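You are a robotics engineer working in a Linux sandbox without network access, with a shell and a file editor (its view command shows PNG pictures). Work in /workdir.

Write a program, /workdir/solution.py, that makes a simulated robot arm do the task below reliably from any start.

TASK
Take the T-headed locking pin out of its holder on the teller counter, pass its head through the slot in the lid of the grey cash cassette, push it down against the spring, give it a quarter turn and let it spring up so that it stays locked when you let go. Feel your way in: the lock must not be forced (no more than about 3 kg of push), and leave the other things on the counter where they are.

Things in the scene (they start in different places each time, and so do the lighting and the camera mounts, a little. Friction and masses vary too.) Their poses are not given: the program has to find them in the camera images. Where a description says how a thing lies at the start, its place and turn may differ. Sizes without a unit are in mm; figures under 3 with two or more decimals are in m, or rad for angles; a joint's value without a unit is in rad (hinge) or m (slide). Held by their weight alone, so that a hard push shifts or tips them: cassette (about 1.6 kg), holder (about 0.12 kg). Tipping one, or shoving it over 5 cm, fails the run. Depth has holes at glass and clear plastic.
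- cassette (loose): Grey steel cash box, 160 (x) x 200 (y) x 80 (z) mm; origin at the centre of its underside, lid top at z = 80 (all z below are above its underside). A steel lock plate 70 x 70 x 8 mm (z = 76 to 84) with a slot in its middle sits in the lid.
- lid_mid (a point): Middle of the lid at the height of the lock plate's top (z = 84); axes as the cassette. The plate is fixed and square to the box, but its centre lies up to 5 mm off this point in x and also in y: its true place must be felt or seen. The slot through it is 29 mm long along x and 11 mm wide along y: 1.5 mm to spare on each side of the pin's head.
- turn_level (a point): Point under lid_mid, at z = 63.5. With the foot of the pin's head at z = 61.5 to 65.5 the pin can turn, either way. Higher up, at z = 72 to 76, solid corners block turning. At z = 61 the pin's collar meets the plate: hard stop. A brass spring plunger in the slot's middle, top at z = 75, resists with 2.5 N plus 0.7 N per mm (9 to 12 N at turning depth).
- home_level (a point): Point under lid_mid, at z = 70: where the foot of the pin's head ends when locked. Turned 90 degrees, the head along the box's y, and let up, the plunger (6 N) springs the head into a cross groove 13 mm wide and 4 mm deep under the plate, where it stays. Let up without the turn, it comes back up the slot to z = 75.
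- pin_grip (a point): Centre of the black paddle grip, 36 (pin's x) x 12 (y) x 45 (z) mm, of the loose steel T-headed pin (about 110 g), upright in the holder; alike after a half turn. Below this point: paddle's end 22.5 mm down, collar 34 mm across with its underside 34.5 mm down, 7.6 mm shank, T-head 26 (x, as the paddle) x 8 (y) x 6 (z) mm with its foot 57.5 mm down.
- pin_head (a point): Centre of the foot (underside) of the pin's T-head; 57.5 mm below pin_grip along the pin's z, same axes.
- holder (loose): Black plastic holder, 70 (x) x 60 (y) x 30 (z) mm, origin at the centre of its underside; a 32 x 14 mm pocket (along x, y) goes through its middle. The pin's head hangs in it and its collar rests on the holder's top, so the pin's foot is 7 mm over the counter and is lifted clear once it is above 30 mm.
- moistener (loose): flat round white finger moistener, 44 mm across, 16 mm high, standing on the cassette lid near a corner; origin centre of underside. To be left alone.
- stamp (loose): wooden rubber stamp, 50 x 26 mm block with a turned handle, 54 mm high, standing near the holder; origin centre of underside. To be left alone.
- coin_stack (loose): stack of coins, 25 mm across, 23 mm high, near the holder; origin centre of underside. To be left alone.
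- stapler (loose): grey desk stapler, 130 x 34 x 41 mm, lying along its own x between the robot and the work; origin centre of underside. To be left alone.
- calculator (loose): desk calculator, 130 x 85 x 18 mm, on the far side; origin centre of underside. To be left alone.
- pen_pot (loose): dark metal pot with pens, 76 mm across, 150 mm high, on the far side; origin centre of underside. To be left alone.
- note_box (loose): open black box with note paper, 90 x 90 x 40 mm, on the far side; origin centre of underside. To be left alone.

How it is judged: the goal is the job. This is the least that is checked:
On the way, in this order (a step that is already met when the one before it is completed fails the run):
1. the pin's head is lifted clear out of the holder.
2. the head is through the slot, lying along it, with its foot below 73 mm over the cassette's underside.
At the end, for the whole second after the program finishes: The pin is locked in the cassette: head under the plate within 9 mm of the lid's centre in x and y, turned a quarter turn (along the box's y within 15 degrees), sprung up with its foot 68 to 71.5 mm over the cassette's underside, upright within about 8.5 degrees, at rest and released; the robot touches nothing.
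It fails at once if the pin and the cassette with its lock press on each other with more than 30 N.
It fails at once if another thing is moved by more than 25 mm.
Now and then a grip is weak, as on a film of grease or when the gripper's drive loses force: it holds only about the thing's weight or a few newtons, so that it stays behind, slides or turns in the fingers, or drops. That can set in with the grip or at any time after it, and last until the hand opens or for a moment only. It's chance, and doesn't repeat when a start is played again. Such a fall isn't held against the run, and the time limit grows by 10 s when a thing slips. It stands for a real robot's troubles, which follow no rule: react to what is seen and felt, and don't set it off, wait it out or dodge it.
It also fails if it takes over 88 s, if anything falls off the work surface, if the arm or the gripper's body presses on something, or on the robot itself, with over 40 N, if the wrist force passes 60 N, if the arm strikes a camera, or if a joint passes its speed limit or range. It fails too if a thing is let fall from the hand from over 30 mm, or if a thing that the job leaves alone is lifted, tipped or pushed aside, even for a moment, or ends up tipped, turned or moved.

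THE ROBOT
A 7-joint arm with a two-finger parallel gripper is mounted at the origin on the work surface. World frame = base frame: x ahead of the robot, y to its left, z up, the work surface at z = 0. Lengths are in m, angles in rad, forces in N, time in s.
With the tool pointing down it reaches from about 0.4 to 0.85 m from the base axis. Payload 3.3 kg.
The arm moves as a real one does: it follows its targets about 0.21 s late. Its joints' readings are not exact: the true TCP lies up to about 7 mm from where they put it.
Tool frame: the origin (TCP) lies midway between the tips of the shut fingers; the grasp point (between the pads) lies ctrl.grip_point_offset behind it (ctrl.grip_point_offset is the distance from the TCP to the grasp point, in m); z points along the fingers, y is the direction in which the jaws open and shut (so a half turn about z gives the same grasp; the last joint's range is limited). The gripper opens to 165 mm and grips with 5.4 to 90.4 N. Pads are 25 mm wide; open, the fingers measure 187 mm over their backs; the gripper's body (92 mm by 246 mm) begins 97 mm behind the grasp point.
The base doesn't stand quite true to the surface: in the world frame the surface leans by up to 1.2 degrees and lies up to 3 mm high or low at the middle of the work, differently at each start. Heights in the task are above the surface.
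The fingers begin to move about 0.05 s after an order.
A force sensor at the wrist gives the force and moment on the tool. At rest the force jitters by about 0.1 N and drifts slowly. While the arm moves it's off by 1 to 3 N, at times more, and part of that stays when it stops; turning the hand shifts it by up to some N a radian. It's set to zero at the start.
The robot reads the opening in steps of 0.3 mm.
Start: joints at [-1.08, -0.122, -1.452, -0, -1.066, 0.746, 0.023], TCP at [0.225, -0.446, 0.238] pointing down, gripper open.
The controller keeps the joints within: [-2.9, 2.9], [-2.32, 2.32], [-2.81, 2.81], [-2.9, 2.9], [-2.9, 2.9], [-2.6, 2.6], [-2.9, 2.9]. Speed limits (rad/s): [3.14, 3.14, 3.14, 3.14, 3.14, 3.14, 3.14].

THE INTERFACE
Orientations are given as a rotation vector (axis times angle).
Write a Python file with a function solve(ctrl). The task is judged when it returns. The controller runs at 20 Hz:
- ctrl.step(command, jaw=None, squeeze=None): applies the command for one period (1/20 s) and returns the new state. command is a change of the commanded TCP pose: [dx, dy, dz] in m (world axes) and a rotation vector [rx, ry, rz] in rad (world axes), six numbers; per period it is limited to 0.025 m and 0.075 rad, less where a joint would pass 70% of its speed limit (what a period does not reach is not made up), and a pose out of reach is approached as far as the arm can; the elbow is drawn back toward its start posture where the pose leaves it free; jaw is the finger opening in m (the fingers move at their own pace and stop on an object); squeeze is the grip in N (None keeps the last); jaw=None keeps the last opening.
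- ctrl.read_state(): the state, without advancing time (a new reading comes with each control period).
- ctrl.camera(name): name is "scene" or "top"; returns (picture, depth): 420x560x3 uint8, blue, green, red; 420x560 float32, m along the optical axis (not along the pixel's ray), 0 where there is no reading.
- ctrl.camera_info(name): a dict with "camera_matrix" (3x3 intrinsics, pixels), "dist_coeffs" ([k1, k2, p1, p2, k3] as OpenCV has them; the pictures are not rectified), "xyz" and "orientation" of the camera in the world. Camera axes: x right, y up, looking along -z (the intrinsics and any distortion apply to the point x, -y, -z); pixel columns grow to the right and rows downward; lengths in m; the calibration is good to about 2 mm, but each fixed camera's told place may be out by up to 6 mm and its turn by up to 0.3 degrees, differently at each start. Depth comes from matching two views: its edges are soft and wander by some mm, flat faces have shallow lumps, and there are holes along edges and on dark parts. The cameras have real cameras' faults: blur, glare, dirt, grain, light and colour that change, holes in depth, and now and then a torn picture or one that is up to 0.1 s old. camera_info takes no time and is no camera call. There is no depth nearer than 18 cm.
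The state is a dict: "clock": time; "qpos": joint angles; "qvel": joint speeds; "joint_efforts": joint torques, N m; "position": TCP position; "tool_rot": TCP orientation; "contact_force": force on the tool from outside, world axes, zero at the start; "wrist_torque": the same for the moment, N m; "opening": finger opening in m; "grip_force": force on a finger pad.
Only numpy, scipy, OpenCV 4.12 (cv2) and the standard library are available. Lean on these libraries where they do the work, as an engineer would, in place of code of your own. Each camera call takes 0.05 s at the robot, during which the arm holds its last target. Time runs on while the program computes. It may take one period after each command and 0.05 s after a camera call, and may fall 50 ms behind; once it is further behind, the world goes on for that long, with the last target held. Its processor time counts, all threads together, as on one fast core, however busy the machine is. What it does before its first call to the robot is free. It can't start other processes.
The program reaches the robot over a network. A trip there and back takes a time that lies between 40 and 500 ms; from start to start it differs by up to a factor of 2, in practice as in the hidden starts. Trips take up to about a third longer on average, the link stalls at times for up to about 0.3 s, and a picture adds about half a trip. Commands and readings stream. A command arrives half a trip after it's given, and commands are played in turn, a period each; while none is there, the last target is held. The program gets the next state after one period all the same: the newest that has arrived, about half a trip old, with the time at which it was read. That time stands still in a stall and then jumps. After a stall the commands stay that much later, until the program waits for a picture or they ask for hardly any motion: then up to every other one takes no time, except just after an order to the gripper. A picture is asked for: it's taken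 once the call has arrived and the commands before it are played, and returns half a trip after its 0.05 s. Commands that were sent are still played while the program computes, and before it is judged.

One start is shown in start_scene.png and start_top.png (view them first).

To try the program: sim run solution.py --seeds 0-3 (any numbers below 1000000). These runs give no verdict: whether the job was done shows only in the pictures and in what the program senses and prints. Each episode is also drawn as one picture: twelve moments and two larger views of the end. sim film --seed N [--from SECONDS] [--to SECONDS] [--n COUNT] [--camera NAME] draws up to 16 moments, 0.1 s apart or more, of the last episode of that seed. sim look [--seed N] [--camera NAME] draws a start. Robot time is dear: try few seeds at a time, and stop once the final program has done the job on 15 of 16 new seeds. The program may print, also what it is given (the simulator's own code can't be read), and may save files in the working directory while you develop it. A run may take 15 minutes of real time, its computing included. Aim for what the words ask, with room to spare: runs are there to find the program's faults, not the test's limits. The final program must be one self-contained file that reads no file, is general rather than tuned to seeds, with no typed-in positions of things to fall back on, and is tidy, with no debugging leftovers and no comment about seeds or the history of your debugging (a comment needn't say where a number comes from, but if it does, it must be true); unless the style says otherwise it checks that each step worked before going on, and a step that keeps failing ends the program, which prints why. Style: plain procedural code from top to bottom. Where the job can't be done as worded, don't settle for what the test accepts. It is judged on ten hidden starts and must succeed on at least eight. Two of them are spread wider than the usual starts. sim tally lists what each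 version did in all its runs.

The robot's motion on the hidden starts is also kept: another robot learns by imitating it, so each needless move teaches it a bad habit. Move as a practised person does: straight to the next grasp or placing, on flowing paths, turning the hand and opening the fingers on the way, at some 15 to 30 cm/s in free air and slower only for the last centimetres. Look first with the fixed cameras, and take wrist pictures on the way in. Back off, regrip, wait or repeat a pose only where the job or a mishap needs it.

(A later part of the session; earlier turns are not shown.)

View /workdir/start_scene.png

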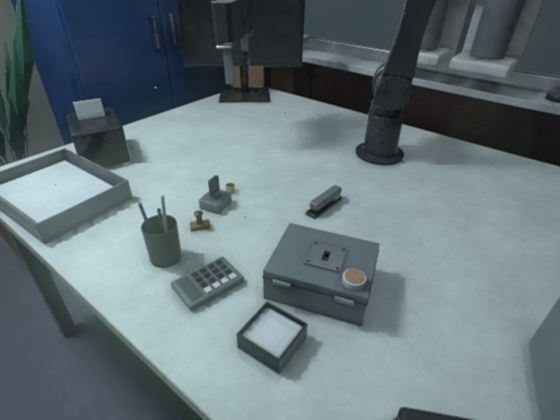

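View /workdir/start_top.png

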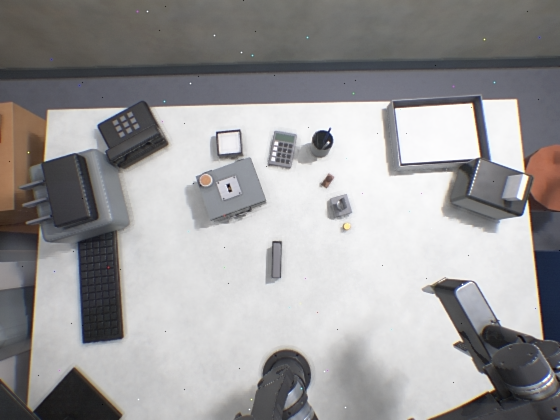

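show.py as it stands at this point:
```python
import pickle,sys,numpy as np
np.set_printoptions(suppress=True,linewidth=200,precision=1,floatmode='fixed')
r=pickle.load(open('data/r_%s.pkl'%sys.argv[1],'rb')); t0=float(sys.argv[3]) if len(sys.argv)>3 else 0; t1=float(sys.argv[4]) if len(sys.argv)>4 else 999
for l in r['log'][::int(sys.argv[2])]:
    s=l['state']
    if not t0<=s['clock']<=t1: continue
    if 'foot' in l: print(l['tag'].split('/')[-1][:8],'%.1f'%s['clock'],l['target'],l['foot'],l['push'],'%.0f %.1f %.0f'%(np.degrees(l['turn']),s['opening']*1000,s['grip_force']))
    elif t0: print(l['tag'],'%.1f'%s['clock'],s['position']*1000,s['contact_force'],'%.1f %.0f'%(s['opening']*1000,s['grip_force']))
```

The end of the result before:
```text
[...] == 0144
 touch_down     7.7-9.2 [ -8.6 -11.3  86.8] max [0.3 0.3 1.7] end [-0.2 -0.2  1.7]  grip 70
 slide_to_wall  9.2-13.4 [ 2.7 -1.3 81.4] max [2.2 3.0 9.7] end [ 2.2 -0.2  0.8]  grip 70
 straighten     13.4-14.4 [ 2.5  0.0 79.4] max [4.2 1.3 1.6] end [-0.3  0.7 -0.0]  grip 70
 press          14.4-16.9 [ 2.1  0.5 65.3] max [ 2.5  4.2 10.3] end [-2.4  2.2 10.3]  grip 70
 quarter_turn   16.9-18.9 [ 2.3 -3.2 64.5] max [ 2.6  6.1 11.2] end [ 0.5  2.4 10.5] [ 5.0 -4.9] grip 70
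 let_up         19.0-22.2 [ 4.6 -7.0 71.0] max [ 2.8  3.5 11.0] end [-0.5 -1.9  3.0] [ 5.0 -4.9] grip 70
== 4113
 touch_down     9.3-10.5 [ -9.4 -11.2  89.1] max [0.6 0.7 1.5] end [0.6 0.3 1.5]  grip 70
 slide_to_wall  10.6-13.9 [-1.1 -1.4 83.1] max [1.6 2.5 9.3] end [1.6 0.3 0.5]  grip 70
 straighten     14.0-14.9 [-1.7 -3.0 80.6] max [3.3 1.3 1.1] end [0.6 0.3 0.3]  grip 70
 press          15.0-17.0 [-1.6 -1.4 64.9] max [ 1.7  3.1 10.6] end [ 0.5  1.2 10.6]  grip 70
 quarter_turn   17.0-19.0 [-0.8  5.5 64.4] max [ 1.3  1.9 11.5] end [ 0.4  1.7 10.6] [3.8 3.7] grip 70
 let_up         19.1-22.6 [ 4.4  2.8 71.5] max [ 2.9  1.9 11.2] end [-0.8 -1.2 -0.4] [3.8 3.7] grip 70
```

```bash
cd /workdir; python3 show.py 3613 1 4.9 8.6;  python3 show.py 3613 2 12 14; python3 show.py 2037 2 16.5 23
```

View /workdir/pics/film_30_1.png

```text
close_fingers/hold 4.9 [600.0 155.5  52.9] [1.7 4.1 0.1] 49.9 0
close_fingers/hold 5.0 [600.0 155.6  52.6] [1.7 3.9 0.2] 48.2 0
close_fingers/hold 5.0 [600.0 155.6  52.5] [1.7 4.1 0.2] 39.2 0
close_fingers/hold 5.1 [600.0 155.6  52.3] [1.7 4.0 0.2] 27.5 0
close_fingers/hold 5.1 [599.8 155.4  52.3] [2.2 2.9 1.1] 14.8 0
close_fingers/hold 5.2 [599.2 155.1  52.2] [0.6 7.4 0.1] 11.7 70
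close_fingers/hold 5.2 [599.2 155.1  52.0] [1.5 4.2 0.2] 11.7 70
close_fingers/hold 5.3 [599.3 155.2  52.0] [1.6 3.8 0.4] 11.7 70
close_fingers/hold 5.3 [599.3 155.3  52.0] [1.7 3.8 0.1] 11.7 52
close_fingers/hold 5.4 [599.3 155.4  52.0] [1.6 3.9 0.0] 12.0 12
close_fingers/hold 5.4 [599.3 155.5  51.9] [ 1.8  3.9 -0.1] 12.0 5
close_fingers/hold 5.5 [599.2 155.6  51.9] [1.6 3.8 0.2] 12.0 4
close_fingers/hold 5.5 [599.3 155.7  51.9] [1.8 3.9 0.6] 12.0 4
close_fingers/hold 5.6 [599.5 155.8  51.9] [1.6 4.0 0.4] 12.0 4
close_fingers/hold 5.6 [599.5 155.8  51.9] [1.6 4.0 0.5] 12.0 4
close_fingers/hold 5.7 [599.7 155.9  51.9] [1.4 3.8 0.4] 12.0 4
close_fingers/hold 5.7 [599.7 156.0  51.9] [1.4 3.9 0.5] 12.0 4
close_fingers/hold 5.8 [599.8 156.0  51.8] [1.4 3.8 0.3] 12.0 4
close_fingers/hold 5.8 [599.8 156.0  51.8] [1.5 3.8 0.5] 12.0 4
open_fingers/hold 5.9 [599.8 156.0  51.8] [1.5 3.9 0.4] 12.0 4
open_fingers/hold 5.9 [599.8 156.0  51.8] [1.7 3.8 0.4] 12.0 4
open_fingers/hold 6.0 [599.8 156.1  51.7] [1.3 4.0 0.1] 13.8 0
open_fingers/hold 6.0 [599.8 156.2  51.7] [1.6 3.7 0.3] 19.6 0
open_fingers/hold 6.1 [599.9 156.5  51.7] [1.5 4.7 0.1] 22.7 0
close_fingers/hold 6.1 [600.2 156.4  51.6] [1.9 4.1 0.1] 23.4 0
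close_fingers/hold 6.2 [600.5 156.4  51.6] [1.6 3.9 0.1] 23.7 0
close_fingers/hold 6.2 [600.7 156.5  51.6] [ 1.6  4.2 -0.0] 23.0 0
close_fingers/hold 6.3 [601.0 156.6  51.6] [2.0 4.2 0.1] 13.4 0
close_fingers/hold 6.3 [601.0 156.5  51.6] [1.9 4.5 1.6] 11.7 70
close_fingers/hold 6.4 [600.8 156.5  51.6] [1.8 4.5 0.9] 11.7 70
close_fingers/hold 6.4 [600.6 156.4  51.6] [2.1 4.3 0.4] 11.7 70
close_fingers/hold 6.5 [600.4 156.3  51.6] [1.9 3.9 0.3] 11.7 52
close_fingers/hold 6.5 [600.1 156.3  51.6] [1.8 4.5 0.5] 12.0 14
close_fingers/hold 6.6 [600.0 156.2  51.6] [1.9 4.2 0.6] 12.0 12
close_fingers/hold 6.6 [599.8 156.2  51.6] [2.1 4.3 0.5] 12.0 11
close_fingers/hold 6.7 [599.7 156.2  51.6] [2.0 4.4 0.8] 12.0 11
close_fingers/hold 6.7 [599.6 156.1  51.6] [1.9 4.3 0.7] 12.0 11
close_fingers/hold 6.8 [599.6 156.0  51.6] [2.1 4.5 0.6] 12.0 11
close_fingers/hold 6.8 [599.5 155.9  51.6] [1.9 4.6 0.6] 12.0 11
close_fingers/hold 6.9 [599.5 155.8  51.6] [2.0 4.5 0.9] 12.0 11
close_fingers/hold 6.9 [599.5 155.8  51.6] [1.8 4.7 0.8] 12.0 11
close_fingers/hold 7.0 [599.4 155.7  51.6] [2.0 4.7 0.9] 12.0 11
close_fingers/hold 7.0 [599.4 155.7  51.6] [2.0 4.7 1.0] 12.0 11
close_fingers/hold 7.1 [599.4 155.6  51.6] [2.0 4.6 1.0] 12.0 11
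open_fingers/hold 7.1 [599.4 155.6  51.6] [1.9 4.6 0.9] 12.0 11
open_fingers/hold 7.2 [599.4 155.5  51.6] [1.7 4.6 0.7] 12.0 11
open_fingers/hold 7.2 [599.4 155.5  51.6] [ 1.9  4.0 -0.1] 13.8 0
open_fingers/hold 7.3 [599.2 155.4  51.5] [ 1.7  3.9 -0.1] 20.3 0
open_fingers/hold 7.3 [599.2 155.3  51.4] [ 1.8  4.1 -0.1] 22.4 0
close_fingers/hold 7.4 [599.3 155.3  51.5] [1.7 4.1 0.0] 23.4 0
close_fingers/hold 7.4 [599.3 155.4  51.5] [1.9 4.2 0.2] 23.7 0
close_fingers/hold 7.5 [599.4 155.4  51.6] [1.7 4.1 0.0] 22.0 0
close_fingers/hold 7.5 [599.5 155.4  51.7] [ 1.7  4.1 -0.2] 15.1 0
close_fingers/hold 7.6 [599.5 155.4  51.7] [ 1.7  4.1 -0.0] 11.7 70
close_fingers/hold 7.6 [599.5 155.4  51.7] [ 1.8  4.3 -0.1] 11.7 70
close_fingers/hold 7.7 [599.5 155.4  51.7] [ 1.7  4.1 -0.1] 11.7 70
close_fingers/hold 7.7 [599.5 155.4  51.7] [ 1.8  4.1 -0.2] 11.7 70
carry/travel 7.8 [599.5 155.4  51.7] [ 1.6  4.0 -0.5] 11.7 70
carry/travel 7.8 [599.5 155.4  51.7] [ 1.6  4.2 -0.8] 11.7 70
carry/travel 7.9 [599.5 155.4  51.7] [ 1.7  4.1 -0.9] 11.7 70
carry/travel 7.9 [599.5 155.4  51.7] [ 1.8  4.0 -0.9] 11.7 70
carry/travel 8.0 [599.5 155.4  51.8] [ 1.8  4.1 -0.8] 11.7 70
carry/travel 8.0 [599.6 155.4  52.0] [ 1.5  4.0 -1.1] 11.7 70
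carry/travel 8.1 [599.7 155.5  52.2] [ 1.6  4.1 -1.0] 11.7 70
carry/travel 8.1 [599.8 155.5  52.8] [ 2.0  4.2 -1.3] 11.7 70
carry/travel 8.2 [599.6 155.4  53.8] [ 1.9  4.1 -1.5] 11.7 70
carry/travel 8.2 [599.3 155.4  55.5] [ 1.6  4.4 -2.4] 11.7 70
carry/travel 8.3 [599.3 155.4  58.8] [ 1.2  4.3 -1.4] 11.7 70
carry/travel 8.3 [599.4 155.4  62.2] [ 1.3  3.9 -1.7] 11.7 70
carry/travel 8.4 [599.6 155.5  67.8] [ 1.7  3.9 -1.3] 11.7 70
carry/travel 8.4 [600.0 155.4  73.5] [ 1.4  4.3 -2.0] 11.7 70
carry/travel 8.5 [600.3 155.1  79.8] [ 2.1  4.3 -2.2] 11.7 70
carry/travel 8.5 [600.7 154.7  86.7] [ 1.4  4.6 -2.3] 11.7 70
carry/travel 8.6 [600.9 154.4  93.0] [ 1.8  4.7 -2.0] 11.7 70
touch_do 12.1 [ -9.0 -10.0  83.2] [ -8.1 -10.1  86.7] [-0.1  0.2  0.1] 0 11.7 70
touch_do 12.2 [ -9.0 -10.0  82.4] [ -8.2 -10.1  85.9] [ 0.2 -0.2  0.4] 0 11.7 70
touch_do 12.3 [ -9.0 -10.0  81.6] [ -8.2 -10.1  85.3] [ 0.1 -0.2  2.0] 0 11.7 70
slide_to 12.4 [-9.0 -9.3 83.5] [ -7.9 -10.3  85.1] [ 0.2 -0.2  4.6] 0 11.7 70
slide_to 12.5 [-9.0 -8.6 83.5] [ -7.7 -10.3  84.9] [ 0.4 -0.2  6.3] 0 11.7 70
slide_to 12.6 [-9.0 -7.9 83.5] [ -7.7 -10.3  84.9] [ 0.1 -0.3  6.6] 0 11.7 70
slide_to 12.7 [-9.0 -7.2 83.5] [ -7.7 -10.3  84.8] [-0.1 -0.2  8.1] 0 11.7 70
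slide_to 12.8 [-9.0 -6.5 83.6] [ -7.7 -10.2  84.8] [-0.1  0.1  9.3] 0 11.7 70
slide_to 12.9 [-9.0 -5.8 83.7] [ -7.7 -10.2  84.8] [-0.1  1.0  8.9] 0 11.7 70
slide_to 13.0 [-9.0 -5.1 83.8] [ -7.6 -10.0  84.8] [-0.3  1.5  8.5] 0 11.7 70
slide_to 13.1 [-9.0 -4.4 83.9] [-7.4 -9.5 84.8] [-0.3  1.2  7.9] 0 11.7 70
slide_to 13.2 [-9.0 -3.7 83.9] [-7.2 -9.0 84.8] [-0.4  1.6  7.4] 0 11.7 70
slide_to 13.3 [-9.0 -3.0 83.9] [-7.1 -8.8 84.8] [-0.2  2.8  6.6] 0 11.7 70
slide_to 13.4 [-9.0 -2.3 83.9] [-7.1 -8.6 84.8] [-0.2  4.0  5.8] 0 11.7 70
slide_to 13.5 [-8.3 -5.6 83.9] [-7.2 -8.3 84.9] [-0.4  5.3  4.6] 0 11.7 70
slide_to 13.6 [-7.6 -6.3 83.9] [-7.3 -7.2 84.9] [-0.4  3.8  5.9] 0 11.7 70
slide_to 13.7 [-6.9 -7.1 83.9] [-7.3 -7.2 84.9] [-0.8  4.9  5.8] 0 11.7 70
slide_to 13.8 [-6.2 -7.9 83.9] [-7.3 -6.8 84.9] [-0.3  4.5  5.0] 0 11.7 70
slide_to 13.9 [-5.5 -8.7 83.9] [-7.3 -6.4 84.9] [0.4 4.6 4.1] 0 11.7 70
slide_to 14.0 [-4.8 -9.5 83.9] [-7.2 -6.5 84.9] [0.9 3.8 4.4] 0 11.7 70
press 16.5 [-0.9  3.9 62.4] [ 3.9  5.2 65.6] [-0.8  1.6  9.8] 0 11.7 69
press 16.6 [-1.3  3.8 62.2] [ 3.9  5.2 65.5] [-0.9  1.3 10.0] 0 11.7 69
press 16.7 [-1.7  3.9 61.9] [ 3.8  5.2 65.3] [-1.3  1.4 10.0] 0 11.7 69
press 16.8 [-2.1  3.9 61.7] [ 3.8  5.2 65.2] [-1.8  1.3 10.0] 0 11.7 69
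press 16.9 [-2.5  3.9 61.4] [ 3.6  5.2 65.0] [-1.8  1.6 10.0] 0 11.7 69
press 17.0 [-2.8  3.9 61.2] [ 3.3  5.2 64.8] [-1.9  1.8 10.4] 0 11.7 69
quarter_ 17.1 [-3.1  4.1 61.1] [ 3.0  5.2 64.6] [-2.0  1.4 10.5] 1 11.7 69
quarter_ 17.2 [-3.3  4.3 61.1] [ 2.7  5.2 64.3] [-2.1  1.7 10.6] 3 11.7 69
quarter_ 17.3 [-3.5  4.5 61.1] [ 2.4  5.2 64.2] [-2.3  2.0 10.4] 7 11.7 69
quarter_ 17.4 [-3.5  4.6 61.1] [ 2.1  5.1 64.0] [-2.1  2.7 10.2] 11 11.7 69
quarter_ 17.5 [-3.5  4.5 61.2] [ 1.8  5.0 63.9] [-1.4  3.2 10.3] 17 11.7 69
quarter_ 17.6 [-3.4  4.3 61.2] [ 1.5  4.8 63.7] [-1.2  3.9 10.7] 23 11.7 69
quarter_ 17.7 [-3.2  3.8 61.3] [ 1.3  4.3 63.5] [-0.6  5.4 11.2] 30 11.7 69
quarter_ 17.8 [-3.0  3.0 61.4] [ 1.1  3.8 63.4] [-1.2  5.2 11.3] 38 11.7 69
quarter_ 17.9 [-2.6  2.4 61.6] [ 0.9  3.2 63.3] [-1.0  5.8 11.7] 45 11.7 69
quarter_ 18.0 [-2.1  1.7 61.7] [ 0.7  3.1 63.4] [-0.8  5.5 11.1] 52 11.7 69
quarter_ 18.1 [-1.6  1.0 61.8] [ 0.8  2.5 63.5] [ 0.1  5.9 10.7] 60 11.7 69
quarter_ 18.2 [-1.1  0.2 62.0] [ 1.1  1.8 63.6] [-0.1  6.1  9.9] 67 11.7 69
quarter_ 18.3 [-0.6 -0.5 62.1] [ 1.5  1.2 63.7] [-0.4  4.9 11.1] 73 11.7 69
quarter_ 18.4 [-0.1 -1.0 62.1] [ 1.9  0.7 63.9] [ 0.4  4.2 10.6] 79 11.7 69
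quarter_ 18.5 [ 0.4 -1.4 62.2] [ 2.3  0.2 64.1] [ 0.1  4.1 10.8] 83 11.7 69
quarter_ 18.6 [ 0.9 -1.8 62.2] [ 2.7 -0.2 64.2] [ 0.3  3.1 10.0] 87 11.7 69
quarter_ 18.7 [ 1.4 -1.9 62.2] [ 3.1 -0.4 64.3] [-0.2  3.4 10.7] 89 11.7 69
quarter_ 18.8 [ 1.9 -2.1 62.2] [ 3.6 -0.6 64.4] [0.6 2.5 9.8] 90 11.7 69
quarter_ 18.9 [ 2.4 -2.1 62.2] [ 3.9 -0.7 64.4] [-0.3  2.4 10.2] 90 11.7 69
quarter_ 19.0 [ 2.9 -2.1 62.2] [ 4.1 -0.8 64.4] [-0.0  2.8 10.2] 90 11.7 69
let_up 19.1 [ 3.4 -2.4 62.1] [ 4.2 -0.8 64.4] [-0.2  2.6 10.2] 90 11.7 69
let_up 19.2 [ 3.9 -2.8 62.1] [ 4.2 -0.8 64.4] [ 0.1  2.2 10.2] 90 11.7 69
let_up 19.3 [ 4.4 -3.2 62.1] [ 4.3 -0.9 64.4] [0.2 1.9 9.9] 90 11.7 69
let_up 19.4 [ 4.9 -3.6 62.1] [ 4.3 -0.9 64.4] [ 0.9  1.4 10.0] 90 11.7 69
let_up 19.5 [ 5.4 -4.0 62.1] [ 4.4 -0.9 64.4] [ 0.8  1.4 10.2] 90 11.7 69
let_up 19.6 [ 5.9 -4.4 62.1] [ 4.4 -0.9 64.4] [ 0.9  1.1 10.2] 90 11.7 69
let_up 19.7 [ 6.4 -4.8 62.1] [ 4.4 -0.9 64.4] [ 0.9  1.5 10.2] 90 11.7 69
let_up 19.8 [ 6.9 -5.2 62.0] [ 4.4 -0.9 64.4] [ 1.3  1.1 10.1] 90 11.7 69
let_up 19.9 [ 7.4 -5.6 62.0] [ 4.6 -1.0 64.4] [ 1.8  0.7 10.2] 90 11.7 69
let_up 20.0 [ 7.9 -5.9 62.0] [ 4.7 -1.0 64.4] [ 2.4  0.3 10.3] 90 11.7 69
let_up 20.1 [ 8.4 -6.3 62.0] [ 5.2 -1.1 64.4] [ 2.2  0.1 10.3] 90 11.7 69
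let_up 20.2 [ 8.8 -6.7 62.0] [ 5.7 -1.2 64.4] [ 2.3 -0.3 10.3] 90 11.7 69
let_up 20.3 [ 9.3 -7.0 62.0] [ 6.2 -1.3 64.4] [ 1.9 -0.5 10.2] 90 11.7 69
let_up 20.4 [ 9.7 -7.2 61.9] [ 6.7 -1.5 64.4] [ 2.0 -0.9 10.2] 90 11.7 69
let_up 20.5 [10.0 -7.5 61.9] [ 7.3 -1.8 64.4] [ 1.9 -0.8 10.3] 90 11.7 69
let_up 20.6 [10.2 -7.6 62.7] [ 7.7 -2.0 64.4] [ 1.7 -0.7 10.1] 90 11.7 69
let_up 20.7 [10.2 -7.7 63.5] [ 8.2 -2.3 64.4] [ 2.0 -0.8  9.9] 90 11.7 69
let_up 20.8 [10.2 -7.8 64.3] [ 8.5 -2.5 64.4] [ 1.7 -1.0 10.2] 90 11.7 69
let_up 20.9 [10.0 -7.8 65.1] [ 8.7 -2.6 64.5] [ 1.8 -0.8 10.1] 90 11.7 69
let_up 21.0 [ 9.9 -7.7 65.9] [ 8.9 -2.7 64.5] [ 1.9 -0.9 10.2] 90 11.7 69
let_up 21.1 [ 9.7 -7.7 66.7] [ 8.9 -2.7 64.6] [ 1.9 -1.2 10.0] 90 11.7 69
let_up 21.2 [ 9.4 -7.6 67.5] [ 8.9 -2.7 65.2] [ 1.7 -1.0  9.7] 90 11.7 69
let_up 21.3 [ 9.2 -7.6 68.3] [ 8.9 -2.7 65.9] [ 1.6 -1.0  9.2] 90 11.7 69
let_up 21.4 [ 9.0 -7.5 69.1] [ 8.9 -2.7 66.5] [ 1.7 -1.0  8.9] 90 11.7 69
let_up 21.5 [ 8.8 -7.4 69.9] [ 8.9 -2.7 67.2] [ 1.7 -0.9  8.3] 90 11.7 69
let_up 21.6 [ 8.6 -7.4 70.5] [ 8.9 -2.7 67.8] [ 1.5 -1.1  7.6] 90 11.7 69
let_up 21.7 [ 8.4 -7.3 70.9] [ 8.9 -2.7 68.4] [ 1.3 -0.8  7.2] 90 11.7 69
let_up 21.8 [ 8.2 -7.3 71.3] [ 8.9 -2.7 69.1] [ 1.0 -1.0  7.0] 90 11.7 69
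let_up 21.9 [ 8.0 -7.2 71.7] [ 8.9 -2.7 69.6] [ 1.0 -0.8  6.7] 90 11.7 69
let_up 22.0 [ 7.8 -7.1 72.1] [ 8.8 -2.7 70.1] [ 0.6 -0.3  6.3] 90 11.7 69
let_up 22.1 [ 7.6 -7.1 72.5] [ 8.7 -2.7 70.5] [-0.5 -1.8  2.5] 90 11.7 69
open_fingers/hold 22.2 [486.5 259.8 127.8] [-5.5 -7.5 -1.4] 11.7 69
open_fingers/hold 22.3 [483.3 257.9 128.3] [-6.9 -8.5 -0.3] 22.4 0
open_fingers/hold 22.4 [482.5 257.2 129.2] [-7.1 -8.4 -0.1] 33.4 0
travel 22.5 [484.3 257.7 130.0] [-7.0 -8.6 -0.1] 34.7 0
travel 22.6 [484.6 257.4 130.5] [-7.2 -8.8 -0.1] 35.1 0
travel 22.7 [485.0 257.4 131.1] [-6.8 -8.6 -0.1] 35.1 0
travel 22.8 [484.7 257.1 133.2] [-6.5 -8.4 -0.9] 35.1 0
travel 22.9 [484.5 256.9 138.5] [-7.4 -8.1 -0.6] 35.1 0
```

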